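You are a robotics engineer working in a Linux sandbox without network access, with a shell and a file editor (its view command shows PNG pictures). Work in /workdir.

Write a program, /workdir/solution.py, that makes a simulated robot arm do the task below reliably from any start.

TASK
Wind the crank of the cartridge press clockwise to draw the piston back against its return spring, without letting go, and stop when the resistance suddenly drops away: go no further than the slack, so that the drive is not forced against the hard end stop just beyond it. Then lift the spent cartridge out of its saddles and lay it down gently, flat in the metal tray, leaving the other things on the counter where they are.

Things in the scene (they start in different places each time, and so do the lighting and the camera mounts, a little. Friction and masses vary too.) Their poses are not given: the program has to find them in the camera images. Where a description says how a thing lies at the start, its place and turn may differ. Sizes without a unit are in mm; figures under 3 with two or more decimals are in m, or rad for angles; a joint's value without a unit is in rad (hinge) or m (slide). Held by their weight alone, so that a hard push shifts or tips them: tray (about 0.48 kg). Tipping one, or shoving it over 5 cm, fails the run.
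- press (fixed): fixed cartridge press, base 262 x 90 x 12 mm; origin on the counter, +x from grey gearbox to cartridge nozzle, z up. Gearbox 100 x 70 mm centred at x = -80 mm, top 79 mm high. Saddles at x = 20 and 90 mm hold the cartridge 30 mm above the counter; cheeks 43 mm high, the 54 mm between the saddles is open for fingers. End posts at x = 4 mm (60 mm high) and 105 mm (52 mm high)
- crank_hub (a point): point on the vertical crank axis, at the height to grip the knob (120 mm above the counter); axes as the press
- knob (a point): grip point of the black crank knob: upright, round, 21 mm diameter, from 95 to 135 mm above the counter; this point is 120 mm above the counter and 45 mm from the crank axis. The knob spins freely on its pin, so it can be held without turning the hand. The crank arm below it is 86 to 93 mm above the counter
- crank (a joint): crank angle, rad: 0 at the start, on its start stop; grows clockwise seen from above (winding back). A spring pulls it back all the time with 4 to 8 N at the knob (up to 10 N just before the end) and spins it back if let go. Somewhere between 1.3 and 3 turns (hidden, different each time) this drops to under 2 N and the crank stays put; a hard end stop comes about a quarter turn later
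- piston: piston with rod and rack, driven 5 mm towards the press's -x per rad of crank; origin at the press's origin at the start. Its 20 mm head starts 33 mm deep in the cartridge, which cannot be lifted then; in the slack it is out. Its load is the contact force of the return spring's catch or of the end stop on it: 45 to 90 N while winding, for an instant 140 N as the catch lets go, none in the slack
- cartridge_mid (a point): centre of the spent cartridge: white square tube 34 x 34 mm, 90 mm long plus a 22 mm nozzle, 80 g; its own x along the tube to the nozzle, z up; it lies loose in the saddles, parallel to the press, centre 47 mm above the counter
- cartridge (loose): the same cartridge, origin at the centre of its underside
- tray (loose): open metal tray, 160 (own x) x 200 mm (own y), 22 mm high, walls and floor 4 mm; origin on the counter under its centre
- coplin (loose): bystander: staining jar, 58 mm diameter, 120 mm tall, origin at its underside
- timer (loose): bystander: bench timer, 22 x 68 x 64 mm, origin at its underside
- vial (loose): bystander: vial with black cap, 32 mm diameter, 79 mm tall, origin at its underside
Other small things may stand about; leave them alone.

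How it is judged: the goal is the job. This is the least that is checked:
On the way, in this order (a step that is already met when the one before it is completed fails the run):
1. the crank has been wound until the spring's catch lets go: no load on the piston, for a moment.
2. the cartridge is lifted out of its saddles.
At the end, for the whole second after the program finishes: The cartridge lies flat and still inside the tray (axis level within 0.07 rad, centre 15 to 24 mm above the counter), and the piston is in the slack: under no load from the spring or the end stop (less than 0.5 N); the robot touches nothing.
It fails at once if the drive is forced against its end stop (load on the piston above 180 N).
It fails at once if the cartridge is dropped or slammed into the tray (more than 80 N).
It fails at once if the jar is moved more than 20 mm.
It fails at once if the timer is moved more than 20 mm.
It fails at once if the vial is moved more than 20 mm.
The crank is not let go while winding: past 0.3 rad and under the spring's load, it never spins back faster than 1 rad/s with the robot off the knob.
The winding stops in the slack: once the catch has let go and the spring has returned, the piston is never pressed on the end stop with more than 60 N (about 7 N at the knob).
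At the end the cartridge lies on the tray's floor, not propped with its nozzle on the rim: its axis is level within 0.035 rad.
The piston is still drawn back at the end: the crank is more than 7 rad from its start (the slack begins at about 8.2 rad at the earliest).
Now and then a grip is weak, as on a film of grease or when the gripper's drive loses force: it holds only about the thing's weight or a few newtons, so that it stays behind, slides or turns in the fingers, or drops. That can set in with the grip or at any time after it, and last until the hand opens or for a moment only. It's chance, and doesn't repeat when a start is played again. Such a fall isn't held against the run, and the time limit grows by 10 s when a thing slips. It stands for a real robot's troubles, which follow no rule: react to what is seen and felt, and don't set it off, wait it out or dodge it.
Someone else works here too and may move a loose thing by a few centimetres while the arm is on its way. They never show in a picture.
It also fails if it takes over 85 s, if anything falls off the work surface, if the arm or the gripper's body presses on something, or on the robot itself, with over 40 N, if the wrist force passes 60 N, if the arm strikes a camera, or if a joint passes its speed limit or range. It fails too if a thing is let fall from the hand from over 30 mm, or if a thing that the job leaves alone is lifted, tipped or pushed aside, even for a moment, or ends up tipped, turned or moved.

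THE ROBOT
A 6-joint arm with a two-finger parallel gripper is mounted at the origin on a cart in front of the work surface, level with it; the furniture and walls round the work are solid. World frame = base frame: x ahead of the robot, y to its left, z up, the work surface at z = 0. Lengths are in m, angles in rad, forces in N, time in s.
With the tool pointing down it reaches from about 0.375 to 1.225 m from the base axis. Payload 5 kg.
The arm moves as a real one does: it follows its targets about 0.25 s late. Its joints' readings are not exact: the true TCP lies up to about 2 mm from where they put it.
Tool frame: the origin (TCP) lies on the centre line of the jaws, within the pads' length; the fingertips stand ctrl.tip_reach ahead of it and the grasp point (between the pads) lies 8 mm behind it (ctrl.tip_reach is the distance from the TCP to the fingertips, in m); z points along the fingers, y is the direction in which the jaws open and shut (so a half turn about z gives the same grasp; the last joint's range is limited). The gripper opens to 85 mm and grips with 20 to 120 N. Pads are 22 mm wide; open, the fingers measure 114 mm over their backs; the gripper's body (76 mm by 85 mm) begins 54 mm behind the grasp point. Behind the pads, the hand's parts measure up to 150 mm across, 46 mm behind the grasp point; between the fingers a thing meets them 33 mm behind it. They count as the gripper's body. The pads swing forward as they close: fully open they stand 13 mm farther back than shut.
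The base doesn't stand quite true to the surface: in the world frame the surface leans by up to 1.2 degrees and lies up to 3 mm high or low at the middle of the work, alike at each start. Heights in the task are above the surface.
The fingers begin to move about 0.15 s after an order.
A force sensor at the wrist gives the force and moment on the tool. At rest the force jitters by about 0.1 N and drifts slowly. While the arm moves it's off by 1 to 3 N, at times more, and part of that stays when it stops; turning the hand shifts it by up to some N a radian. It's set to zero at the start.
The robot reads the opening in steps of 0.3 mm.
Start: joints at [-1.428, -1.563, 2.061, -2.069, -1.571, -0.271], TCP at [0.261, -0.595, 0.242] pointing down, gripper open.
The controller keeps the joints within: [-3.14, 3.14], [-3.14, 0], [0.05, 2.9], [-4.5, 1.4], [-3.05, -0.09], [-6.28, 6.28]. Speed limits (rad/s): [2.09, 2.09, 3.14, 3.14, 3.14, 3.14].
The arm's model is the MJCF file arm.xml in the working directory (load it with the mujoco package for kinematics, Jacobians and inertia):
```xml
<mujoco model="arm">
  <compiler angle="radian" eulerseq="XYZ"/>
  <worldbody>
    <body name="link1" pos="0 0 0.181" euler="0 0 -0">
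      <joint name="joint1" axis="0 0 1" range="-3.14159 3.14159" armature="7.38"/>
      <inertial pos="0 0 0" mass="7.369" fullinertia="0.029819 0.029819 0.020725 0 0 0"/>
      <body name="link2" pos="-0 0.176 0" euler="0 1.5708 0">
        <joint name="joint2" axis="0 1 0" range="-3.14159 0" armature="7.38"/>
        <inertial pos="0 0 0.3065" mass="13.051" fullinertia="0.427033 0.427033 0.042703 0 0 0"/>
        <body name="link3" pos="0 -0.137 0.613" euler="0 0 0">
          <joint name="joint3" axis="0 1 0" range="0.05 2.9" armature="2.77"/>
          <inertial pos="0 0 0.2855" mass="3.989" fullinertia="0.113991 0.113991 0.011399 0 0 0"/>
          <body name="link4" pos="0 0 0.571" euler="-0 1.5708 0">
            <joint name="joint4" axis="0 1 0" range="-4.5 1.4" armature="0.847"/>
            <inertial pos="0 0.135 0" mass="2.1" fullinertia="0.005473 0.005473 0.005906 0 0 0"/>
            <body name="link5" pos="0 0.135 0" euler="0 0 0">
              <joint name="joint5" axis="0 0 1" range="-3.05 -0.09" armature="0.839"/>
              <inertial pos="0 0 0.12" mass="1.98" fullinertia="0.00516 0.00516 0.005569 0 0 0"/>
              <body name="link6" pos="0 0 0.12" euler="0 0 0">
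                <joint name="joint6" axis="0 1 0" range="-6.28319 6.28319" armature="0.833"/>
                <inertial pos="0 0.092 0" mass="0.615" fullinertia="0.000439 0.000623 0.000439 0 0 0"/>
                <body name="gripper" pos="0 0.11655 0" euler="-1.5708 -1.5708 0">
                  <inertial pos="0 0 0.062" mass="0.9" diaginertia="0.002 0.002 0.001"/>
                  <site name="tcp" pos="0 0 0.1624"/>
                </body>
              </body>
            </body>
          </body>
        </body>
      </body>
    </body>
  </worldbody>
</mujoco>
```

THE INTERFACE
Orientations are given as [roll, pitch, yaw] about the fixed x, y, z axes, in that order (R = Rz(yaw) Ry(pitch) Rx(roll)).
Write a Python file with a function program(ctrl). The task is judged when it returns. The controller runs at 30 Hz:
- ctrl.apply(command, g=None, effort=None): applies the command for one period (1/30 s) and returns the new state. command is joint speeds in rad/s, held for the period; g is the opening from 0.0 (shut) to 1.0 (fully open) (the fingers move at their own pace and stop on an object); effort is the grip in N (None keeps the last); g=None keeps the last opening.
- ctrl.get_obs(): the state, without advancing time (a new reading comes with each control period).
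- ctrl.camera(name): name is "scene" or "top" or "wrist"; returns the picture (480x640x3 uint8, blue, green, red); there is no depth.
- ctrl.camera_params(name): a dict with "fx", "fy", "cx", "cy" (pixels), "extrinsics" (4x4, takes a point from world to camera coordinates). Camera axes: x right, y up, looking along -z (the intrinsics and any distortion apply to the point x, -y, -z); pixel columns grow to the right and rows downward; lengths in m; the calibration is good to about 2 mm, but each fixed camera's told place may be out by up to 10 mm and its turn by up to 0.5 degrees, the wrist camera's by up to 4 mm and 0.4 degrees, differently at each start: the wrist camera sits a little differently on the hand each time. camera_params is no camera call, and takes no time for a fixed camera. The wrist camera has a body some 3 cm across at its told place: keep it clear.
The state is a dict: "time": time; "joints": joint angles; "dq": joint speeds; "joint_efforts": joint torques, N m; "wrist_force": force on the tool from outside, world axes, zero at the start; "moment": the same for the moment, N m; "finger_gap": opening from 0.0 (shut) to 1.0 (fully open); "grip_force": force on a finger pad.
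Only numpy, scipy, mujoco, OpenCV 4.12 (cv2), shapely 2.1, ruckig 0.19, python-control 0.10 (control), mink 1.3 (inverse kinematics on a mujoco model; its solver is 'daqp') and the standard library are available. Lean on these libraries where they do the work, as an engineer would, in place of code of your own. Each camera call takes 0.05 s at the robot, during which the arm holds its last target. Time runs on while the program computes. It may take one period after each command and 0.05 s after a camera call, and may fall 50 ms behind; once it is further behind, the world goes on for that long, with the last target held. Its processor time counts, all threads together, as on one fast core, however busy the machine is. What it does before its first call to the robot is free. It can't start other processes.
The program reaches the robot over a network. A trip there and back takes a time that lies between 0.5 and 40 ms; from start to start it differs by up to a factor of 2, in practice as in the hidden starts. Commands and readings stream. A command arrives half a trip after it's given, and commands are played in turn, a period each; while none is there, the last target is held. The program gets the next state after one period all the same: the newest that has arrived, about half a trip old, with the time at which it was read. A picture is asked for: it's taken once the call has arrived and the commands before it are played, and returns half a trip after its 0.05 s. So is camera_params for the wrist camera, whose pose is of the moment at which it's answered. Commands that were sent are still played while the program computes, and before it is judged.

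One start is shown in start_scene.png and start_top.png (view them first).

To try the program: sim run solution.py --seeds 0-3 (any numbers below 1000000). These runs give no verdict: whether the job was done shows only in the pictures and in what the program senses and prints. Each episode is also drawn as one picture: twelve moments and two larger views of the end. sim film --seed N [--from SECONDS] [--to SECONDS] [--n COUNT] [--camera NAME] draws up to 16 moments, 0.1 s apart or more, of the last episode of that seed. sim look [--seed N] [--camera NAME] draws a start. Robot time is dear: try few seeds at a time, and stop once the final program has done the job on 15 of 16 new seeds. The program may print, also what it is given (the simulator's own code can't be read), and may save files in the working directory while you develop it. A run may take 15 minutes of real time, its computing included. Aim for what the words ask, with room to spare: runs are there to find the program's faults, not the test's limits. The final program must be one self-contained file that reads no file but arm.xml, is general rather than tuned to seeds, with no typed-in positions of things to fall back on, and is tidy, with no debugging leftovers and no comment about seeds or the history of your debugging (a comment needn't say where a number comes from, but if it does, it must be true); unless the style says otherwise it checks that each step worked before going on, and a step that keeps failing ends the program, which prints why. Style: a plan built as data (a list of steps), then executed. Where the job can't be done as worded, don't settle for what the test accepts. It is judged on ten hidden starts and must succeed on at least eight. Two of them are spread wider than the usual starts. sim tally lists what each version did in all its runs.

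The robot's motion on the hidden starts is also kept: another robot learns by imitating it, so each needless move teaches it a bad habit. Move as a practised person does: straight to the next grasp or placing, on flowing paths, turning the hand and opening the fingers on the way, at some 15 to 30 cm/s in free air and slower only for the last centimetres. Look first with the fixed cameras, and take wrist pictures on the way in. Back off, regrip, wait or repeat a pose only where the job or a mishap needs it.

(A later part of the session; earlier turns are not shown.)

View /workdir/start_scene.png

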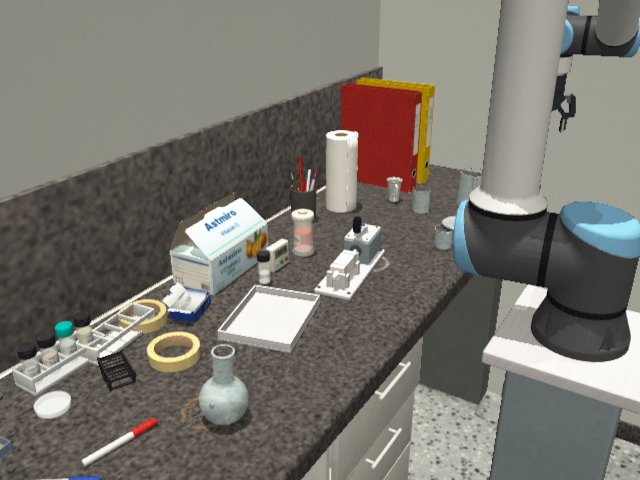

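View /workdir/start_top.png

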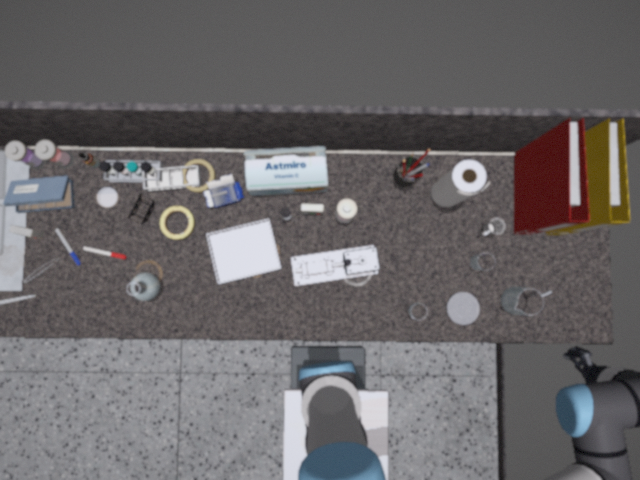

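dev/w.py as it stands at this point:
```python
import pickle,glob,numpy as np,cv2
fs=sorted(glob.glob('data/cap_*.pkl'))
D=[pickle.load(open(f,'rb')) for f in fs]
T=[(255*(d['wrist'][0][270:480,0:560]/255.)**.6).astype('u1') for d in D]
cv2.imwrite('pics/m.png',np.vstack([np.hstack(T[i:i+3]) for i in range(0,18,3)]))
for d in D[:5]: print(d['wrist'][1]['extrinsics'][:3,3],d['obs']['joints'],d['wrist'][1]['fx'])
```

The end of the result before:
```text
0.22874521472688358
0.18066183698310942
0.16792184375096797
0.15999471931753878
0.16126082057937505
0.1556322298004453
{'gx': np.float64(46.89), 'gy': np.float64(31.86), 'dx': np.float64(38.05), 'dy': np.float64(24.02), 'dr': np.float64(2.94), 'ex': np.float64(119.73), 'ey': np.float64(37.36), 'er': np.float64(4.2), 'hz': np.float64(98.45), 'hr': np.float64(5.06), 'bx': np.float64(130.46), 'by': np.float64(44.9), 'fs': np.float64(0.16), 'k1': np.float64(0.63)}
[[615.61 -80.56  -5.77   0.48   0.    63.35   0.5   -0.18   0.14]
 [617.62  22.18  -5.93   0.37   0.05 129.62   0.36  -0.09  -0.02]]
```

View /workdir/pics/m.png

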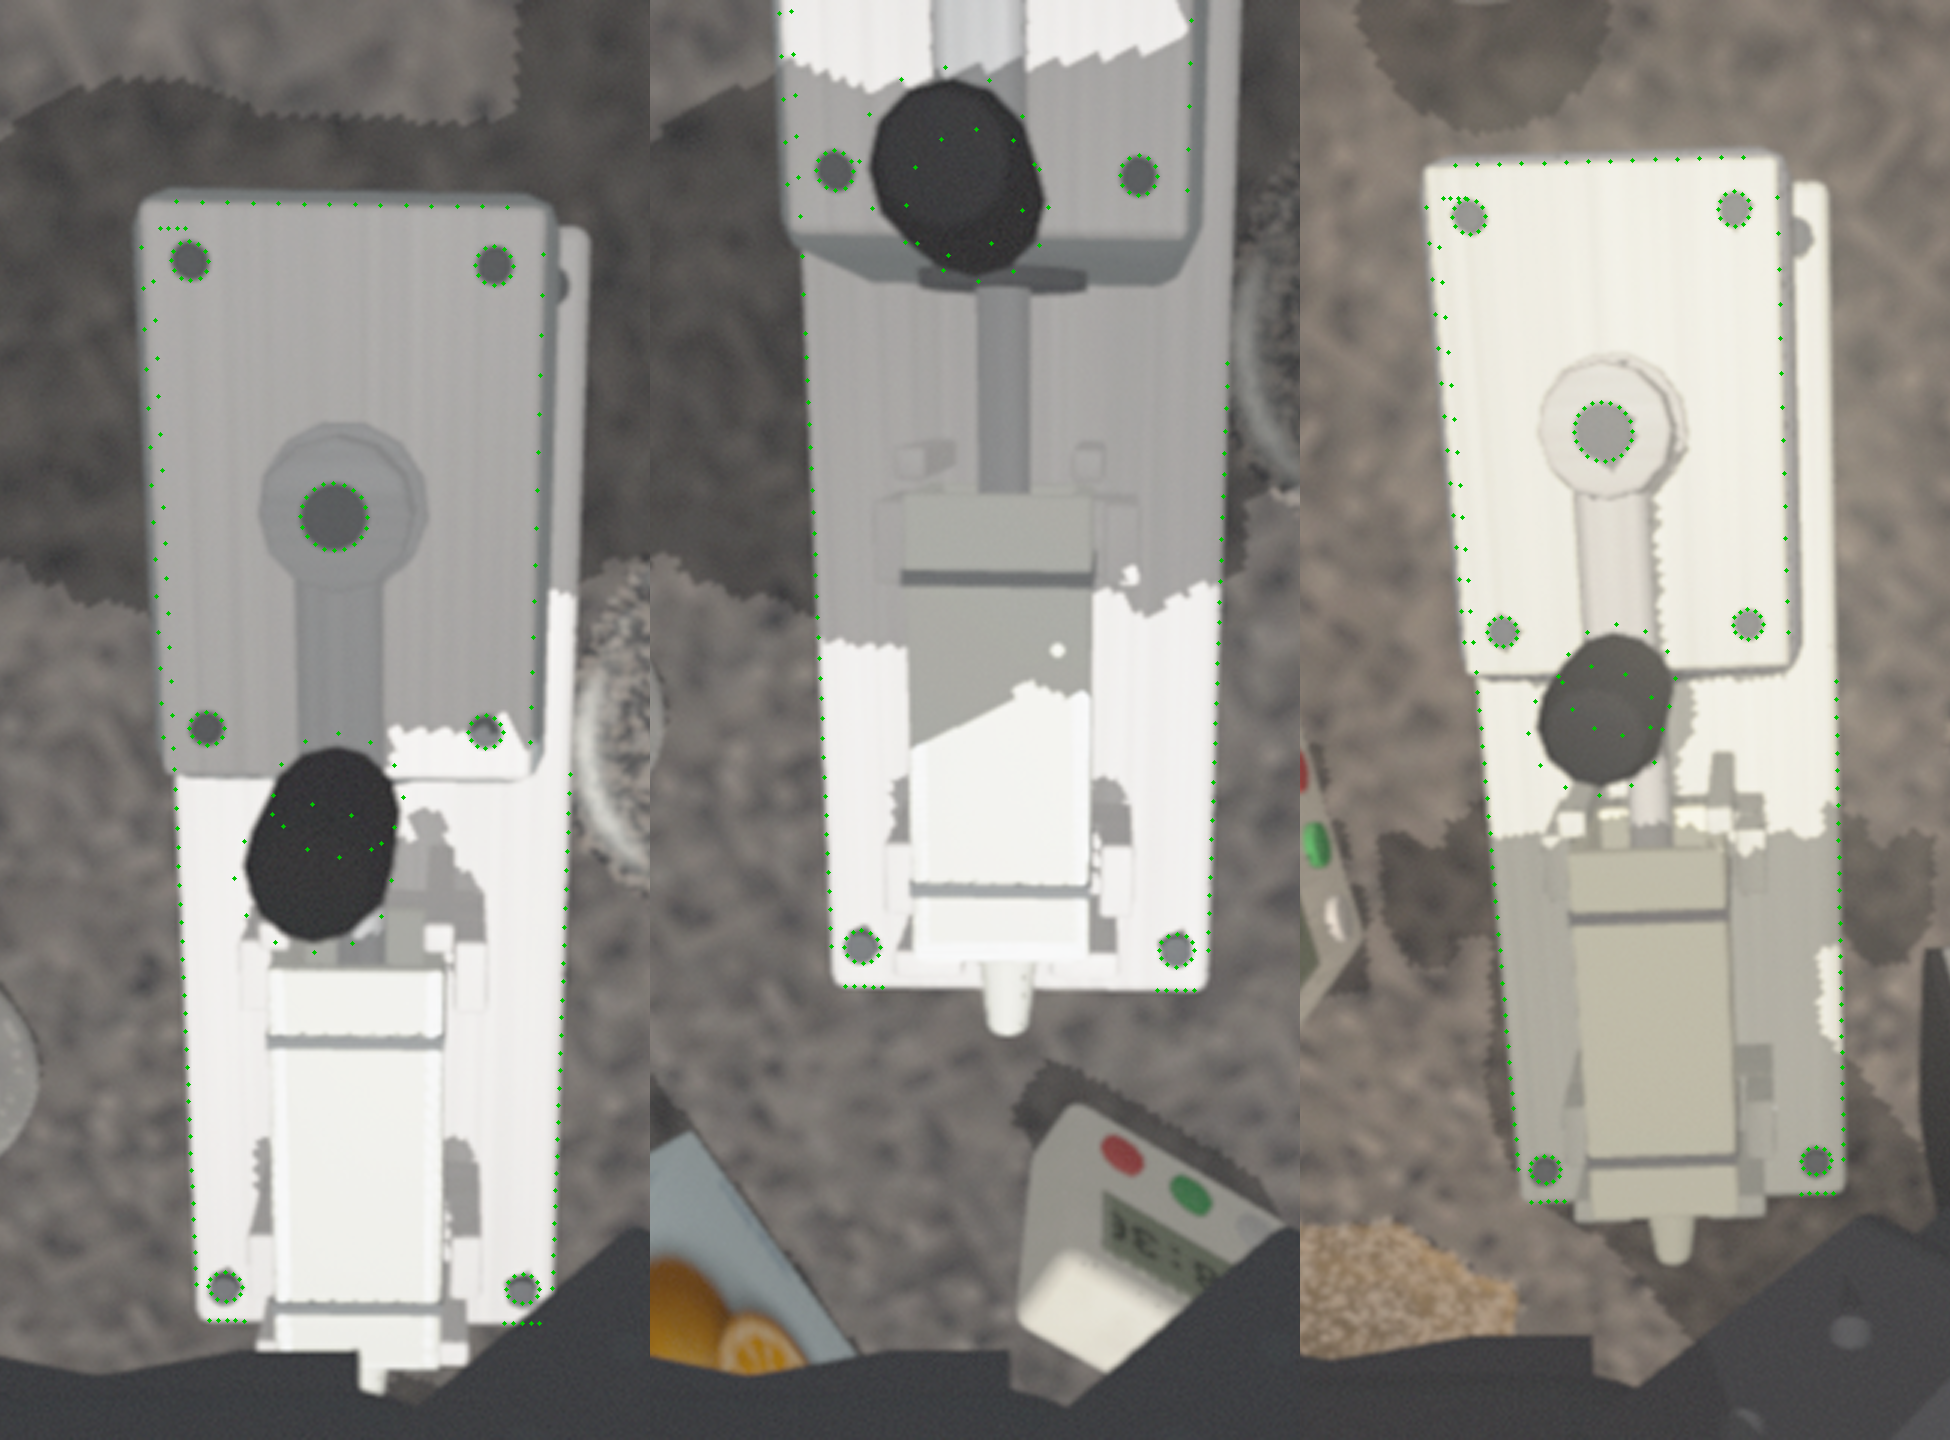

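```bash
cd /workdir; cat > solution.py <<'E'
"""Wind the cartridge press back into its slack, then lay the spent cartridge in the tray."""
from collections import Counter, deque, namedtuple

import cv2
import mink
import mujoco
import numpy as np
import ruckig
import shapely
from scipy.spatial.transform import Rotation

cv2.setNumThreads(1)

DT = 1 / 30
STROKE = 0.085              # full opening of the gripper
GRASP_BACK = 0.008          # the grasp point lies this far behind the TCP
CRUISE = 0.28               # speed in free air
LAGS = (0.125, 0.08)        # measured time constants with which the arm follows its targets

CRANK_RADIUS = 0.045
HUB = np.array([-0.080, 0.0, 0.120])        # in the press's frame
SADDLES = np.array([0.055, 0.0, 0.030])     # underside of the cartridge, in the press's frame
KNOB_WIDTH = 0.021
TUBE_WIDTH = 0.034
TUBE_GRIP = 0.024           # grasp point above the tube's underside: the fingertips stay clear of the floor
TRAY_FLOOR = 0.004


class Mishap(Exception):
    """A step did not do what it should."""


# ---------------------------------------------------------------- geometry

def frame(position, rotvec=(0, 0, 0)):
    pose = np.eye(4)
    pose[:3, :3] = Rotation.from_rotvec(rotvec).as_matrix()
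    pose[:3, 3] = position
    return pose


def place(pose, points):
    return np.asarray(points) @ pose[:3, :3].T + pose[:3, 3]


def heading(pose):
    return np.arctan2(pose[1, 0], pose[0, 0])


def nearest(angle, to, period=2 * np.pi):
    """The angle, give or take whole periods, that is closest to another."""
    return angle + period * np.round((to - angle) / period)


def box(xs, ys, zs):
    """Corners of a box given in mm."""
    return 1e-3 * np.array([(x, y, z) for x in xs for y in ys for z in zs])


def turned(x, y, profile):
    """Vertices of an upright round part; the profile is (height, radius) pairs in mm."""
    turn = np.linspace(0, 2 * np.pi, 12, endpoint=False)
    return 1e-3 * np.array([(x + r * np.cos(a), y + r * np.sin(a), z) for a in turn for z, r in profile])


# ---------------------------------------------------------------- what things look like

# Convex solids whose joint outline is lighter (+1) or darker (-1) than what is behind it,
# and the solids that may hide parts of that outline.
Shape = namedtuple("Shape", "shade solids covers")


def knob_solid(angle):
    return turned(-80 + 45 * np.cos(angle), -45 * np.sin(angle), [(96, 7.5), (112, 10.2), (128, 10.2), (135, 8)])


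PRESS_BODY = [Shape(1, [box((-131, 131), (-45, 45), (0, 12)), box((-127, -33), (-32, 32), (79,))],
                    [box((0, 122), (-26, 26), (12, 64))])]
PRESS_SCREWS = ([Shape(-1, [turned(x, y, [(80, 3)])], []) for x in (-118, -42) for y in (-24, 24)]
                + [Shape(-1, [turned(120, y, [(13, 4.2)])], []) for y in (-37.4, 37.4)]
                + [Shape(-1, [turned(-80, 0, [(98, 5)])], [])])
TRAY = [Shape(1, [box((-80, 80), (-100, 100), (0, 22))], [])]
CARTRIDGE_HULL = box((-45, 67), (-17, 17), (0, 34))

# Edges of the open hand's dark pads in the tool frame, each with the pad on the same side.
PAD_EDGES = 1e-3 * np.array([
    [(11, -43.8, -8), (11, -43.8, -36)], [(11, 43.8, -36), (11, 43.8, -8)],
    [(-7, -42.5, -2), (7, -42.5, -2)], [(7, 42.5, -2), (-7, 42.5, -2)],
    [(-11, -42.5, -34), (-11, -42.5, -8)], [(-11, 42.5, -8), (-11, 42.5, -20)]])


def hand_solids(gap):
    """Boxes in the tool frame round the parts of the hand that the wrist camera sees."""
    half = 500 * gap
    solids = [box((-38, 22), (-70, 70), (-100, -66))]
    for side in (-1, 1):
        solids.append(box((-13, 13), (side * (half - 2), side * (half + 16)), (-45, 12 - 0.25 * half)))
        solids.append(np.vstack([box((-22, 22), (side * (half + 2), side * (half + 35)), (-40,)),
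                                 box((-22, 22), (side * 5, side * 70), (-85,))]))
    return solids


# ---------------------------------------------------------------- vision

class View:
    """A picture with its camera. Pixels behind the screens (convex solids) are ignored."""

    def __init__(self, image, lens, extrinsics, screens=()):
        self.grey = cv2.cvtColor(image, cv2.COLOR_BGR2GRAY).astype(np.float32)
        self.lens, self.extrinsics = lens, extrinsics
        self.clear = np.zeros_like(self.grey)
        self.clear[3:-3, 3:-3] = 1
        for solid in screens:
            cv2.fillConvexPoly(self.clear, cv2.convexHull(self.project(solid).astype(np.int32)), 0)

    def project(self, points):
        p = place(self.extrinsics, points)
        depth = np.maximum(-p[..., 2], 0.01)
        return np.stack([self.lens["cx"] + self.lens["fx"] * p[..., 0] / depth,
                         self.lens["cy"] - self.lens["fy"] * p[..., 1] / depth], -1)


def sample(layer, pixels):
    pixels = pixels.astype(np.float32)
    return cv2.remap(layer, pixels[..., 0], pixels[..., 1], cv2.INTER_LINEAR)


def outline(view, pose, shapes, spacing=4.0):
    """Model points along the shapes' visible outlines, and picture normals towards the dark side."""
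    points, normals = [], []
    for shade, solids, covers in shapes:
        flat = [view.project(place(pose, solid)) for solid in solids + covers]
        hulls = shapely.convex_hull([shapely.multipoints(pixels) for pixels in flat])
        for k, (solid, pixels) in enumerate(zip(solids, flat)):
            a = cv2.convexHull(pixels.astype(np.float32), returnPoints=False).ravel()
            b = np.roll(a, -1)
            length = np.linalg.norm(pixels[b] - pixels[a], axis=1)
            along = np.arange(min(spacing, length.sum()) / 2, length.sum(), spacing)
            side = np.searchsorted(np.cumsum(length), along)
            share = (1 - (np.cumsum(length)[side] - along) / length[side])[:, None]
            p = solid[a[side]] * (1 - share) + solid[b[side]] * share
            n = (pixels[b] - pixels[a])[side][:, ::-1] * [1, -1] / length[side, None]
            outside = view.project(place(pose, p)) + 2 * n
            visible = ~shapely.contains_xy(np.delete(hulls, k)[:, None], *outside.T).any(0)
            points.append(p[visible])
            normals.append(shade * n[visible])
    return np.vstack(points), np.vstack(normals)


def pad_outline(view):
    along = np.diff(view.project(PAD_EDGES), axis=1)[:, 0]
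    normals = along[:, ::-1] * [1, -1] / np.linalg.norm(along, axis=1, keepdims=True)
    return np.linspace(PAD_EDGES[:, 0], PAD_EDGES[:, 1], 15, axis=1).reshape(-1, 3), np.repeat(normals, 15, 0)


def find_edges(view, pixels, normals, reach):
    """Offset of the best light-to-dark step along each normal; which are in sight; which have a step."""
    steps = np.arange(-reach - 1.5, reach + 1.6, 0.5)
    lines = pixels[:, None] + steps[:, None] * normals[:, None]
    profile = sample(view.grey, lines)
    fall = profile[:, :-4] - profile[:, 4:]
    best = 1 + (fall[:, 1:-1] * (1 - 0.3 * (steps[3:-3] / reach) ** 2)).argmax(1)
    rows = np.arange(len(pixels))
    before, peak, after = (fall[rows, best + k] for k in (-1, 0, 1))
    shift = 0.25 * (after - before) / np.maximum(2 * peak - before - after, 1e-3)
    seen = sample(view.clear, lines).min(1) > 0.99
    found = seen & (peak > np.maximum(5, 0.08 * profile[rows, best]))
    return steps[best + 2] + np.clip(shift, -0.5, 0.5), seen, found


def fit(view, start, edges, spread, reaches):
    """Move a pose so that its model edges lie on the picture's; returns it and the share that do.

    spread: how far the pose may be out along and about its own axes (0 holds an axis).
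    reaches: how many pixels to search in each round.
    """
    points, normals = edges
    free = np.flatnonzero(spread)
    unit = np.diag(spread)[free]
    moved = np.zeros(len(free))

    def pose_at(amounts):
        step = amounts @ unit
        return start @ frame(step[:3], step[3:])

    for reach in reaches:
        pixels = view.project(place(pose_at(moved), points))
        offset, seen, found = find_edges(view, pixels, normals, reach)
        slope = np.stack([((view.project(place(pose_at(moved + 0.01 * e), points)) - pixels) * normals).sum(1) / 0.01
                          for e in np.eye(len(free))], 1)
        step = np.zeros(len(free))
        for scale in np.geomspace(reach / 2, 0.7, 6):
            weight = found / (1 + ((offset - slope @ step) / scale) ** 2) ** 2
            step = np.linalg.solve(slope.T @ (slope * weight[:, None]) + 4 * np.eye(len(free)),
                                   slope.T @ (weight * offset) - 4 * moved)
        moved += step
    on_edge = found & (abs(offset - slope @ step) < 1.2)
    return pose_at(moved), on_edge.sum() / max(seen.sum(), 30)


def search_rectangle(view, size, level, centre, span, yaws, cell):
    """Pose of the light rectangle of a given size that stands out best from the dark counter.

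    It is sought at a level above the centre (a point on the counter), up to a span (x, y) from it.
    """
    border = max(0.012, 2 * cell)
    half = int((np.hypot(*size) / 2 + border) / cell) + 1
    x, y = np.meshgrid(*[cell * np.arange(-n, n + 1) for n in (np.array(span) / cell).astype(int) + half])
    pixels = view.project(np.stack([x, y, np.full_like(x, level)], -1) + centre)
    grey, clear = sample(view.grey, pixels), sample(view.clear, pixels) > 0.99
    if not clear.any():
        raise Mishap("the place is out of sight")
    dark, light = np.percentile(grey[clear], (20, 97))
    light_map = (np.clip((grey - dark) / (0.3 * (light - dark) + 1) - 1, -1, 1) * clear).astype(np.float32)
    u, v = np.meshgrid(*2 * [cell * np.arange(-half, half + 1)])
    results = []
    for yaw in yaws:
        c, s = np.cos(yaw), np.sin(yaw)
        beyond = np.maximum(abs(u * c + v * s) - size[0] / 2, abs(v * c - u * s) - size[1] / 2)
        inside, rim, ring = beyond < 0, (beyond < 0) & (beyond > -border), (beyond >= 0) & (beyond < border)
        kernel = inside / inside.sum() / 4 + rim / rim.sum() / 4 - ring / ring.sum() / 2
        _, score, _, (col, row) = cv2.minMaxLoc(cv2.matchTemplate(light_map, kernel.astype(np.float32), cv2.TM_CCORR))
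        results.append((score, x[row + half, col + half], y[row + half, col + half], yaw))
    score, dx, dy, yaw = max(results)
    return frame(centre + [dx, dy, 0], (0, 0, yaw))


def knob_darkness(view, press, angle):
    """Mean grey level of the place where the knob would be at a crank angle."""
    solid = knob_solid(angle)
    core = (solid + solid.mean(0)) / 2
    return sample(view.grey, view.project(place(press, core))[None]).mean()


# ---------------------------------------------------------------- the arm

class Glide:
    """Jerk-limited motion of some coordinates to a target that may change on the way."""

    def __init__(self, position, acceleration):
        self.planner = ruckig.Ruckig(len(position), DT)
        self.input = ruckig.InputParameter(len(position))
        self.output = ruckig.OutputParameter(len(position))
        self.input.synchronization = ruckig.Synchronization.Phase
        self.input.max_velocity = [CRUISE] * len(position)
        self.input.max_acceleration = acceleration
        self.input.max_jerk = [6 * a for a in acceleration]
        self.hold(position)

    def hold(self, position):
        self.input.current_position = self.input.target_position = list(position)
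        self.input.current_velocity = self.input.current_acceleration = [0.0] * len(position)

    def aim(self, target, speeds):
        self.input.target_position, self.input.max_velocity = list(target), list(speeds)

    def advance(self):
        self.planner.update(self.input, self.output)
        self.output.pass_to_input(self.input)
        return np.array([self.output.new_position, self.output.new_velocity, self.output.new_acceleration])

    def remaining(self):
        return np.subtract(self.input.target_position, self.input.current_position)


class Arm:
    """Drives the grasp point (x, y, z) and the hand's yaw, the tool pointing down."""

    def __init__(self, ctrl):
        self.ctrl = ctrl
        self.model = mujoco.MjModel.from_xml_path("arm.xml")
        self.sensed = mink.Configuration(self.model)
        self.target = mink.Configuration(self.model)
        self.task = mink.FrameTask("tcp", "site", position_cost=1.0, orientation_cost=0.3)
        speeds = {f"joint{k + 1}": 0.8 * limit for k, limit in enumerate((2.09, 2.09, 3.14, 3.14, 3.14, 3.14))}
        self.limits = [mink.ConfigurationLimit(self.model), mink.VelocityLimit(self.model, speeds)]
        self.obs = ctrl.get_obs()
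        self.target.update(np.array(self.obs["joints"]))
        self.opening, self.effort = 1.0, None
        self.force_zero = np.zeros(3)
        self.recent_force = deque([np.zeros(3)], maxlen=6)
        self.goal = np.append(self.position, heading(self.tool_pose()))
        self.across = Glide(self.goal[[0, 1, 3]], [0.8, 0.8, 3.0])
        self.height = Glide(self.goal[[2]], [0.9])
        self.lens = ctrl.camera_params("wrist")
        self.tool_to_camera = np.array(self.lens["extrinsics"]) @ self.tool_pose()

    def tool_pose(self, joints=None):
        self.sensed.update(np.array(self.obs["joints"] if joints is None else joints))
        return self.sensed.get_transform_frame_to_world("tcp", "site").as_matrix()

    @property
    def position(self):
        return place(self.tool_pose(), (0, 0, -GRASP_BACK))

    @property
    def force(self):
        return self.obs["wrist_force"] - self.force_zero

    @property
    def gap(self):
        return self.obs["finger_gap"] * STROKE

    def zero_force(self):
        self.force_zero = np.mean(self.recent_force, 0)

    def fingers(self, gap, effort=None):
        self.opening, self.effort = gap / STROKE, effort

    def send(self, goal, velocity=0.0, acceleration=0.0):
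        """One control period. The target leads the goal by what the arm lags."""
        self.goal = goal
        *point, yaw = goal + sum(LAGS) * velocity + np.prod(LAGS) * acceleration
        self.task.set_target(mink.SE3.from_rotation_and_translation(
            mink.SO3.from_rpy_radians(np.pi, 0, yaw), np.array(point) - (0, 0, GRASP_BACK)))
        speeds = mink.solve_ik(self.target, [self.task], DT, "daqp", damping=1e-8, limits=self.limits)
        self.target.integrate_inplace(speeds, DT)
        self.obs = self.ctrl.apply(speeds, self.opening, self.effort)
        self.recent_force.append(np.array(self.obs["wrist_force"]))

    def hold(self, goal=None):
        """Rest at the last goal, or at the one given."""
        goal = self.goal if goal is None else goal
        self.across.hold(goal[[0, 1, 3]])
        self.height.hold(goal[[2]])

    def head_for(self, point, yaw, speed=CRUISE):
        way = abs(point[:2] - self.goal[:2]) + 1e-6
        per_axis = speed * way.max() / np.linalg.norm(way)
        self.across.aim([*point[:2], yaw], [per_axis, per_axis, 1.2])

    def level(self, z, speed=CRUISE):
        self.height.aim([z], [speed])

    @property
    def to_go_across(self):
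        return np.linalg.norm(self.across.remaining() * (1, 1, 0.07))

    @property
    def to_go_level(self):
        return abs(self.height.remaining()[0])

    def tick(self):
        self.send(*np.hstack([self.across.advance(), self.height.advance()])[:, [0, 1, 3, 2]])

    def run(self, until, watch=None):
        while not until():
            self.tick()
            if watch:
                watch()

    def wait(self, seconds):
        for _ in range(round(seconds / DT)):
            self.tick()

    def look(self, screens=()):
        """A wrist picture, taken without stopping. The screens are solids in the tool frame."""
        image = self.ctrl.camera("wrist")
        self.obs = self.ctrl.get_obs()
        tool = self.tool_pose(self.obs["joints"] - PICTURE_AGE * np.array(self.obs["dq"]))
        return View(image, self.lens, self.tool_to_camera @ np.linalg.inv(tool),
                    [place(tool, solid) for solid in hand_solids(self.gap) + list(screens)])

    def calibrate_camera(self):
        """Find from the open hand's pads where the wrist camera really sits."""
        view = View(self.ctrl.camera("wrist"), self.lens, self.tool_to_camera)
        shift, match = fit(view, np.eye(4), pad_outline(view), [0.01] * 3 + [0] * 3, (22, 12, 6, 3, 3))
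        print("cal", shift[:3, 3], match)
        if match > 0.6 and np.linalg.norm(shift[:3, 3]) < 0.009:
            self.tool_to_camera = self.tool_to_camera @ shift


PICTURE_AGE = 0.03


# ---------------------------------------------------------------- the steps

class Job:
    def __init__(self, ctrl):
        self.ctrl = ctrl
        self.arm = Arm(ctrl)

    def survey(self):
        self.arm.calibrate_camera()
        lens = self.ctrl.camera_params("top")
        view = View(self.ctrl.camera("top"), lens, np.array(lens["extrinsics"]))
        reach = dict(centre=np.array([0.65, 0, 0]), span=(0.35, 0.65), yaws=np.radians(np.arange(0, 180, 7.5)), cell=0.008)
        press = search_rectangle(view, (0.262, 0.090), 0.012, **reach)
        tray = search_rectangle(view, (0.160, 0.200), 0.022, **reach)
        press = min((press, press @ frame((0, 0, 0), (0, 0, np.pi))), key=lambda p: knob_darkness(view, p, 0))
        self.press, m1 = fit(view, press, outline(view, press, PRESS_BODY), ON_COUNTER, (5, 3, 2))
        self.tray, m2 = fit(view, tray, outline(view, tray, TRAY), ON_COUNTER, (5, 3, 2))
        print("top", self.press[:2, 3], heading(self.press), m1, self.tray[:2, 3], heading(self.tray), m2)
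        if min(m1, m2) < 0.5:
            raise Mishap("not seen")
        self.crank = 0.0

    def knob(self, angle):
        return place(self.press, HUB + CRANK_RADIUS * np.array([np.cos(angle), -np.sin(angle), 0]))

    def grip_knob(self):
        arm = self.arm
        yaw = nearest(heading(self.press) + np.pi, arm.goal[3])
        knob = self.knob(self.crank)
        arm.head_for(knob, yaw)
        arm.run(lambda: arm.to_go_across < 0.08)
        arm.level(knob[2] + 0.05, 0.12)
        arm.run(lambda: arm.to_go_across < 0.006)
        view = arm.look()
        rough = search_rectangle(view, (0.262, 0.090), 0.012, self.press[:3, 3], (0.035, 0.035), [heading(self.press)], 0.003)
        press, _ = fit(view, rough, outline(view, rough, PRESS_BODY), [0.02, 0.02, 0.005, 0, 0, 0.1], (14, 8, 4))
        arm.tick()
        press, match = fit(view, press, outline(view, press, PRESS_BODY + PRESS_SCREWS, 3), [0.01] * 3 + [0.02] * 3, (5, 3, 2))
        print("wrist", press[:3, 3], press[:2, 2], heading(press), match, arm.obs["time"])
        if match < 0.6:
            raise Mishap("press not recognised")
        self.tray[:3, 3] += press[:3, 3] - self.press[:3, 3]
        self.press = press
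        knob = self.knob(self.crank)
        arm.head_for(knob, nearest(heading(press) + np.pi, yaw))
        arm.fingers(0.045)
        arm.level(knob[2], 0.12)
        arm.run(lambda: arm.to_go_across + arm.to_go_level < 0.001)
        arm.zero_force()
        self.close(KNOB_WIDTH, 60)

    def close(self, width, effort):
        arm = self.arm
        arm.fingers(0, effort)
        steady = 0
        for _ in range(60):
            velocity = np.append(np.clip(0.0003 * arm.force[:2], -0.01, 0.01), (0, 0))
            arm.send(arm.goal + velocity * DT, velocity)
            steady += arm.obs["grip_force"] > 0.5 * effort
            if steady > 3:
                break
        arm.hold()
        print("closed", arm.gap, arm.obs["grip_force"], arm.force, arm.obs["time"])
        if abs(arm.gap - width) > 0.005:
            raise Mishap("missed")

    def wind(self):
        arm = self.arm
        start = heading(self.press) - self.crank
        centre = arm.goal[:3] - CRANK_RADIUS * np.array([np.cos(start), np.sin(start), 0])
        print("centre", centre, place(self.press, HUB))
        angle = rate = 0.0
        loads = deque(maxlen=4)
        stopping = False
        while not stopping or rate > 0:
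            change = -min(rate / DT, 10.0) if stopping else min(4.0, (1.6 - rate) / DT)
            angle += (rate + change * DT / 2) * DT
            rate = max(rate + change * DT, 0) if not stopping or rate + change * DT > 1e-6 else 0
            out = np.array([np.cos(start - angle), np.sin(start - angle), 0])
            ahead = np.array([out[1], -out[0], 0])
            felt = arm.position - centre
            felt[2] = 0
            felt /= np.linalg.norm(felt)
            force = arm.force
            drift = np.clip(0.0003 * (force @ felt * felt + force * (0, 0, 1)), -0.01, 0.01)
            centre = centre + drift * DT
            arm.send(np.append(centre + CRANK_RADIUS * out, arm.goal[3]),
                     np.append(drift + CRANK_RADIUS * rate * ahead, 0),
                     np.append(CRANK_RADIUS * (change * ahead - rate ** 2 * out), 0))
            loads.append(force[1] * felt[0] - force[0] * felt[1])
            if angle > 7.5 and np.mean(loads) < 2.8 or angle > 20.5 or np.linalg.norm(force) > 30:
                stopping = True
        arm.hold()
        arm.wait(0.2)
        self.crank += angle
        print("wound", angle, centre, arm.force, arm.obs["time"])
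        if np.linalg.norm(arm.force) > 8 or arm.gap < 0.015:
            raise Mishap("bad")

    def grip_cartridge(self):
        arm = self.arm
        arm.fingers(0.055)
        arm.run(lambda: arm.gap > KNOB_WIDTH + 0.008)
        above = place(self.press, HUB)[2] + 0.045
        arm.level(above)
        arm.run(lambda: arm.to_go_level < 0.022)
        grasp = place(self.press, SADDLES + (0, 0, TUBE_GRIP))
        arm.head_for(grasp, arm.goal[3])
        arm.run(lambda: arm.to_go_across < 0.04)
        arm.level(grasp[2], 0.2)
        arm.run(lambda: arm.to_go_across < 0.004)
        view = arm.look()
        arm.run(lambda: arm.to_go_level < 0.001)
        arm.zero_force()
        self.close(TUBE_WIDTH, 40)

    def carry(self):
        arm = self.arm
        floor = self.press[2, 3]
        arm.level(floor + 0.09 + TUBE_GRIP, 0.2)
        arm.run(lambda: arm.to_go_level < 0.022)
        yaw = nearest(heading(self.tray) + np.pi / 2, arm.goal[3], np.pi)
        arm.head_for(self.tray[:3, 3], yaw)
        arm.run(lambda: arm.to_go_across < 0.02)
        view = arm.look([box((-70, 48), (-20, 20), (-20, 18))])
        rough = search_rectangle(view, (0.16, 0.2), 0.022, self.tray[:3, 3], (0.07, 0.07), heading(self.tray) + np.radians(np.arange(-15, 16, 5)), 0.006)
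        tray, match = fit(view, rough, outline(view, rough, TRAY), [0.02, 0.02, 0.005, 0, 0, 0.1], (16, 8, 4, 3))
        print("tray", tray[:3, 3], tray[:3, 3] - self.tray[:3, 3], heading(tray), match, arm.gap)
        if match < 0.5:
            raise Mishap("tray")
        self.tray = tray
        arm.head_for(tray[:3, 3] + 0.011 * np.array([np.cos(yaw), np.sin(yaw), 0]), yaw)
        rest = tray[2, 3] + TRAY_FLOOR + TUBE_GRIP
        arm.level(rest + 0.006, 0.2)
        arm.run(lambda: arm.to_go_level < 0.004)
        arm.zero_force()
        arm.level(rest - 0.008, 0.015)
        arm.run(lambda: arm.force[2] > 3 or arm.to_go_level < 1e-4)
        print("touch", arm.position[2] - rest, arm.position[2], arm.force)
        arm.hold(np.append(arm.position, arm.goal[3]))
        arm.fingers(0.055)
        arm.run(lambda: arm.gap > TUBE_WIDTH + 0.008)
        arm.level(rest + 0.1)
        arm.run(lambda: arm.to_go_level < 0.002)
        arm.look()


ON_COUNTER = [0.02, 0.02, 0, 0, 0, 0.1]


def program(ctrl):
    np.set_printoptions(precision=4, suppress=True)
    job = Job(ctrl)
    for step in (job.survey, job.grip_knob, job.wind, job.grip_cartridge, job.carry):
        step()
E
cat > dev/rec.py <<'E'
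import sys,pickle,time,traceback,numpy as np
sys.path.insert(0,'/workdir')
import solution
class Rec:
    def __init__(s,c): s.c=c;s.log=[];s.pics=[];s.tip_reach=c.tip_reach;s.views=[]
    def apply(s,v,g=None,effort=None):
        o=s.c.apply(v,g,effort);s.log.append((np.array(v),g,effort,o));return o
    def get_obs(s): return s.c.get_obs()
    def camera(s,n):
        im=s.c.camera(n);s.pics.append((n,im,s.c.get_obs()));return im
    def camera_params(s,n): return s.c.camera_params(n)
def program(ctrl):
    r=Rec(ctrl);init=solution.View.__init__
    def wrap(self,*a,**k): init(self,*a,**k);r.views.append((a,k,ctrl.get_obs()))
    solution.View.__init__=wrap
    try: solution.program(r)
    except Exception: print(traceback.format_exc())
    finally:
        solution.View.__init__=init
        n='/workdir/data/run_%d.pkl'%(time.time_ns()//1000000%10**9);print(n)
        pickle.dump(dict(log=r.log,views=r.views),open(n,'wb'))
E
cat > dev/t8.py <<'E'
import pickle,glob,sys,time;sys.path.insert(0,'.')
import solution as S,numpy as np
np.set_printoptions(precision=4,suppress=True)
class C:
    def __init__(s,d):s.d=d
    def get_obs(s):return s.d['obs']
    def camera(s,n):return s.d[n][0]
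    def camera_params(s,n):return s.d[n][1]
for f in sorted(glob.glob('data/cap_*.pkl')):
    j=S.Job(C(pickle.load(open(f,'rb'))));t=time.time();j.survey();print(time.time()-t)
E
python dev/t8.py
```

```text
cal [-0.0008 -0.0017 -0.0025] 0.9777777777777777
top [0.6104 0.033 ] 2.2571004169649322 0.9833333333333333 [0.4817 0.3361] 3.088521660846627 0.9
0.029254913330078125
cal [-0.0013  0.0023 -0.0028] 0.9444444444444444
top [ 0.6189 -0.0815] 1.0862909117224406 1.0 [0.5015 0.3018] 2.9085251487548973 0.7333333333333333
0.02293252944946289
cal [-0.0019  0.0014 -0.0007] 1.0
top [ 0.6222 -0.0493] 1.2796322817248948 0.96875 [0.5067 0.3413] 0.1087024788401867 0.7457627118644068
0.023294448852539062
cal [ 0.0011  0.0011 -0.0021] 0.8777777777777778
top [ 0.6209 -0.1717] 1.6513966763458612 1.0 [0.4428 0.3609] 0.2787109626444862 0.7796610169491526
0.021860122680664062
cal [0.0016 0.001  0.0014] 0.9666666666666667
top [ 0.5947 -0.1098] 1.5238636563391361 1.0 [0.487  0.3665] 3.050220523677802 1.0
0.020828723907470703
cal [0.0038 0.0018 0.0002] 0.9666666666666667
top [ 0.573  -0.0387] 1.1462281399186678 0.8873239436619719 [0.4536 0.4041] 0.18913624657681807 1.0
0.022202253341674805
cal [ 0.0007  0.0021 -0.0046] 0.9888888888888889
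top [ 0.5429 -0.0746] 1.8666365557899056 1.0 [0.4051 0.4222] 0.1672964439310688 1.0
0.024672269821166992
cal [ 0.0006 -0.0002 -0.0027] 0.9333333333333333
top [ 0.61   -0.0851] 1.1568567746763212 1.0 [0.4255 0.3947] 0.05851879798867315 0.9344262295081968
0.02397298812866211
cal [ 0.0001 -0.0006 -0.0023] 1.0
top [ 0.4474 -0.047 ] 1.340913472557846 0.9661016949152542 [0.443  0.2787] 3.06662416180521 0.8333333333333334
0.025187969207763672
cal [ 0.0009  0.0025 -0.0025] 0.9888888888888889
top [ 0.6604 -0.1556] 1.3189577020401555 0.9848484848484849 [0.5402 0.2251] 0.1393868546426586 0.8275862068965517
0.022836685180664062
cal [-0.0015 -0.0015  0.    ] 0.9777777777777777
top [ 0.5282 -0.1747] 0.8635527342404808 1.0 [0.4441 0.2956] 0.26098669627046445 0.9661016949152542
0.02267622947692871
cal [-0.0022  0.0019  0.0004] 1.0
top [ 0.6046 -0.1301] 0.7848246971813426 0.9166666666666666 [0.4288 0.2563] 0.1443297770905739 0.8166666666666667
0.022882699966430664
cal [ 0.0023  0.0007 -0.0043] 1.0
top [ 0.4581 -0.0859] 1.349807513378936 1.0 [0.4946 0.2822] 3.082722490545622 0.8983050847457628
0.023856401443481445
cal [ 0.0008  0.0028 -0.003 ] 0.9888888888888889
top [0.4787 0.0201] 1.4851161257134498 0.90625 [0.8295 0.1987] 0.04540462809427262 0.46551724137931033
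Traceback (most recent call last):
  File "/workdir/dev/t8.py", line 10, in <module>
    j=S.Job(C(pickle.load(open(f,'rb'))));t=time.time();j.survey();print(time.time()-t)
                                                        ~~~~~~~~^^
  File "/workdir/solution.py", line 395, in survey
    raise Mishap("not seen")
solution.Mishap: not seen
```

```bash
cd /workdir; python - <<'E'
s=open('solution.py').read()
a=s.index("    results = []\n    for yaw");b=s.index("def knob_darkness")
s=s[:a]+'''    scores = []
    for yaw in yaws:
        c, s = np.cos(yaw), np.sin(yaw)
        beyond = np.maximum(abs(u * c + v * s) - size[0] / 2, abs(v * c - u * s) - size[1] / 2)
        inside, rim, ring = beyond < 0, (beyond < 0) & (beyond > -border), (beyond >= 0) & (beyond < border)
        kernel = inside / inside.sum() / 4 + rim / rim.sum() / 4 - ring / ring.sum() / 2
        scores.append(cv2.matchTemplate(light_map, kernel.astype(np.float32), cv2.TM_CCORR))
    best, best_yaw = np.max(scores, 0), np.argmax(scores, 0)
    x, y = x[half:-half, half:-half], y[half:-half, half:-half]
    poses = []
    for _ in range(count):
        at = np.unravel_index(best.argmax(), best.shape)
        poses.append(frame(centre + [x[at], y[at], 0], (0, 0, yaws[best_yaw[at]])))
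        best[np.hypot(x - x[at], y - y[at]) < min(size)] = -1
    return poses


'''+s[b:]
s=s.replace("yaws, cell):","yaws, cell, count=1):")
s=s.replace("rough = search_rectangle","rough, = search_rectangle")
a=s.index("        reach = dict(");b=s.index('        print("top"')
s=s[:a]+'''        reach = dict(centre=np.array([0.65, 0, 0]), span=(0.35, 0.65), yaws=np.radians(np.arange(0, 180, 5)), cell=0.006, count=3)
        presses = [min((p, p @ frame((0, 0, 0), (0, 0, np.pi))), key=lambda p: knob_darkness(view, p, 0))
                   for p in search_rectangle(view, (0.262, 0.090), 0.012, **reach)]
        trays = search_rectangle(view, (0.160, 0.200), 0.022, **reach)
        fs = [[fit(view, p, outline(view, p, sh), ON_COUNTER, (5, 3, 2)) for p in ps] for ps, sh in ((presses, PRESS_BODY), (trays, TRAY))]
        print([[round(float(f[1]),2) for f in g] for g in fs])
        (self.press, m1), (self.tray, m2) = [max(g, key=lambda f: f[1]) for g in fs]
'''+s[b:]
open('solution.py','w').write(s)
E
python dev/t8.py | grep -v cal | paste - - -; sim run dev/rec.py --seeds 0-1
```

```text
[[0.98, 0.56, 0.49], [0.9, 0.47, 0.51]]	top [0.6105 0.033 ] 2.2606136122048275 0.9833333333333333 [0.4829 0.3356] -0.017306701239827454 0.9	0.07507658004760742
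[[1.0, 0.6, 0.35], [0.87, 0.48, 0.32]]	top [ 0.6186 -0.0813] 1.0940440574983492 1.0 [0.5   0.302] 2.961263620591585 0.8666666666666667	0.07054710388183594
[[0.91, 0.7, 0.44], [0.63, 0.46, 0.43]]	top [ 0.6221 -0.0497] 1.2808283965767298 0.90625 [0.505 0.34 ] 0.07603968296087127 0.6271186440677966	0.07148480415344238
[[0.98, 0.62, 0.31], [0.85, 0.5, 0.47]]	top [ 0.6209 -0.1717] 1.6457063971970958 0.9830508474576272 [0.443  0.3609] 0.2789796639297734 0.847457627118644	0.06631779670715332
[[0.89, 0.7, 0.51], [1.0, 0.49, 0.38]]	top [ 0.5949 -0.1099] 1.5235055971486482 0.8939393939393939 [0.4869 0.3664] 3.052961871297959 1.0	0.06593012809753418
[[0.86, 0.65, 0.41], [1.0, 0.49, 0.47]]	top [ 0.5729 -0.0388] 1.1439869476178206 0.8591549295774648 [0.4528 0.4039] 0.19779569818849466 1.0	0.0641477108001709
[[1.0, 0.61, 0.44], [0.98, 0.44, 0.45]]	top [ 0.5427 -0.0745] 1.8814120297760117 1.0 [0.4037 0.4219] 0.17606255187246214 0.9830508474576272	0.07024598121643066
[[1.0, 0.7, 0.38], [0.9, 0.47, 0.46]]	top [ 0.61   -0.0852] 1.1549107214190617 1.0 [0.4252 0.3946] 0.02670503078750686 0.9016393442622951	0.07187175750732422
[[0.95, 0.7, 0.45], [0.87, 0.47, 0.38]]	top [ 0.4473 -0.047 ] 1.341094832423474 0.9491525423728814 [0.443  0.2782] 3.0707950645288293 0.8666666666666667	0.06351494789123535
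[[0.98, 0.48, 0.4], [0.83, 0.47, 0.53]]	top [ 0.6605 -0.1554] 1.3192962914974282 0.9848484848484849 [0.5415 0.2247] 0.1581569703810821 0.8275862068965517	0.06780076026916504
[[1.0, 0.55, 0.44], [1.0, 0.45, 0.47]]	top [ 0.5283 -0.1746] 0.8618731880819078 1.0 [0.4443 0.2953] 0.2622789409277655 1.0	0.06554985046386719
[[0.92, 0.45, 0.45], [0.7, 0.48, 0.44]]	top [ 0.6048 -0.1299] 0.7847560142854701 0.9166666666666666 [0.4268 0.2552] 0.1735727104484028 0.7	0.06356096267700195
[[0.98, 0.68, 0.44], [0.98, 0.47, 0.54]]	top [ 0.458  -0.0859] 1.3638402310688766 0.9830508474576272 [0.4942 0.2827] -0.02576777260083118 0.9830508474576272	0.062215566635131836
[[0.91, 0.6, 0.41], [0.92, 0.5, 0.38]]	top [0.4786 0.02  ] 1.490842546598681 0.90625 [0.4468 0.3083] 3.078657948188876 0.9166666666666666	0.06329107284545898
[[0.98, 0.61, 0.36], [0.82, 0.48, 0.53]]	top [ 0.5373 -0.0071] 1.6564637293282924 0.9830508474576272 [0.5463 0.2758] 0.000789348452970432 0.8166666666666667	0.06613469123840332
[[0.51, 0.98, 0.45], [1.0, 0.44, 0.34]]	top [ 0.5038 -0.0522] 0.9246935470918016 0.9833333333333333 [0.4452 0.2613] 0.25035428758274486 1.0	0.06167030334472656
[[0.91, 0.68, 0.44], [0.97, 0.51, 0.48]]	top [ 0.6225 -0.1624] 1.7227604200669193 0.9076923076923077 [0.4965 0.2772] 0.2737699425450505 0.9661016949152542	0.06727409362792969
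[[0.98, 0.72, 0.48], [1.0, 0.46, 0.43]]	top [ 0.5045 -0.0567] 1.6588325574096732 0.9833333333333333 [0.4614 0.2841] 2.8701994819661074 1.0	0.06353330612182617
[[0.9, 0.35, 0.39], [1.0, 0.5, 0.6]]	top [0.5198 0.0629] 1.3075532428063594 0.9047619047619048 [0.4576 0.3881] 2.8589578985661004 1.0	0.06776881217956543
[[0.92, 0.58, 0.47], [0.98, 0.49, 0.47]]	top [0.6264 0.0072] 1.411407231710948 0.9154929577464789 [0.487  0.4072] 0.08196344927265088 0.9830508474576272	0.07260799407958984
[[1.0, 0.46, 0.47], [0.83, 0.53, 0.46]]	top [ 0.5579 -0.0305] 1.8361280798175854 1.0 [0.4199 0.2806] 0.17922545627900566 0.8305084745762712	0.06521368026733398
[[0.91, 0.66, 0.4], [0.95, 0.46, 0.44]]	top [ 0.5927 -0.0695] 0.9970779575049975 0.9142857142857143 [0.4682 0.3374] 0.09816520759570603 0.9491525423728814	0.06134653091430664
[[0.91, 0.71, 0.45], [0.88, 0.42, 0.44]]	top [ 0.59  -0.119] 1.315288788052468 0.9076923076923077 [0.4191 0.3081] 0.1818204450896176 0.8813559322033898	0.06788206100463867
[[0.98, 0.57, 0.44], [0.85, 0.5, 0.4]]	top [ 0.4842 -0.048 ] 1.4703092715641197 0.9830508474576272 [0.4545 0.3434] 3.069715460912932 0.847457627118644	0.06673502922058105
seed 0: ran (19.7 s)
  peaks (forces smoothed over 0.04 s; joint_speed as a share of its limit): {'wrist_N': 42.04, 'joint_speed': 0.3}
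  printed:
    cal [-0.0013  0.0023 -0.0029] 0.9555555555555556
    [[1.0, 0.63, 0.38], [0.87, 0.45, 0.34]]
    top [ 0.6186 -0.0813] 1.093334570782834 1.0 [0.5004 0.3019] 2.96413391090524 0.8666666666666667
    wrist [ 0.6193 -0.0791 -0.0102] [-0.0009 -0.0002] 1.0960047975409348 0.9597989949748744 2.6333
    closed 0.019459426229508196 60.961907256860286 [-4.4554  1.7914  4.4044] 4.1
    centre [ 0.5824 -0.1502  0.1108] [ 0.5826 -0.1503  0.1098]
    wound 10.368888888888888 [ 0.5809 -0.1501  0.11  ] [2.1337 0.9811 0.7504] 11.0667
    closed 0.03345655737704918 39.216320514678955 [-5.6211  4.0613  5.5752] 13.7
    tray [ 0.4936  0.3055 -0.0013] [-0.0075  0.0014  0.0089] 2.9512071394959185 0.9947916666666666 0.03345655737704918
    touch -0.0030985085685764635 0.02361324351050285 [-8.4209 -2.3645 29.8193]
    /workdir/data/run_214870579.pkl
seed 1: ran (22.95 s, 0.07 s of it while the program computed)
  peaks (forces smoothed over 0.04 s; joint_speed as a share of its limit): {'wrist_N': 52.57, 'joint_speed': 0.39}
  printed:
    cal [-0.0007 -0.0017 -0.0025] 0.9777777777777777
    [[0.98, 0.56, 0.51], [0.9, 0.46, 0.53]]
    top [0.6105 0.033 ] 2.2604231044578853 0.9833333333333333 [0.4829 0.3357] -0.017191180924290835 0.9
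    wrist [ 0.6198  0.0252 -0.0085] [-0.0062 -0.0122] 2.265233030168742 0.9642857142857143 3.1417
    closed 0.019459426229508196 61.02889679605141 [-3.7561 -3.3143  4.6709] 4.6083
    centre [ 0.6701 -0.0379  0.112 ] [ 0.6703 -0.0378  0.1111]
    wound 15.222222222222172 [ 0.6683 -0.0393  0.1121] [ 0.3881 -0.7396 -1.8964] 14.6083
    closed 0.03345655737704918 37.53310561180115 [-20.3002 -12.5948  22.6471] 17.275
    tray [ 0.4884  0.328  -0.0015] [-0.0039  0.0001  0.007 ] -0.03830471491596775 1.0 0.03345655737704918
    touch -0.002505636478931931 0.023959960765461773 [-4.4425 -1.285  15.3934]
    /workdir/data/run_214873610.pkl
seed 0 drawn, picture: /workdir/pics/film_28_0.png
seed 1 drawn, picture: /workdir/pics/film_28_1.png
2 run
```

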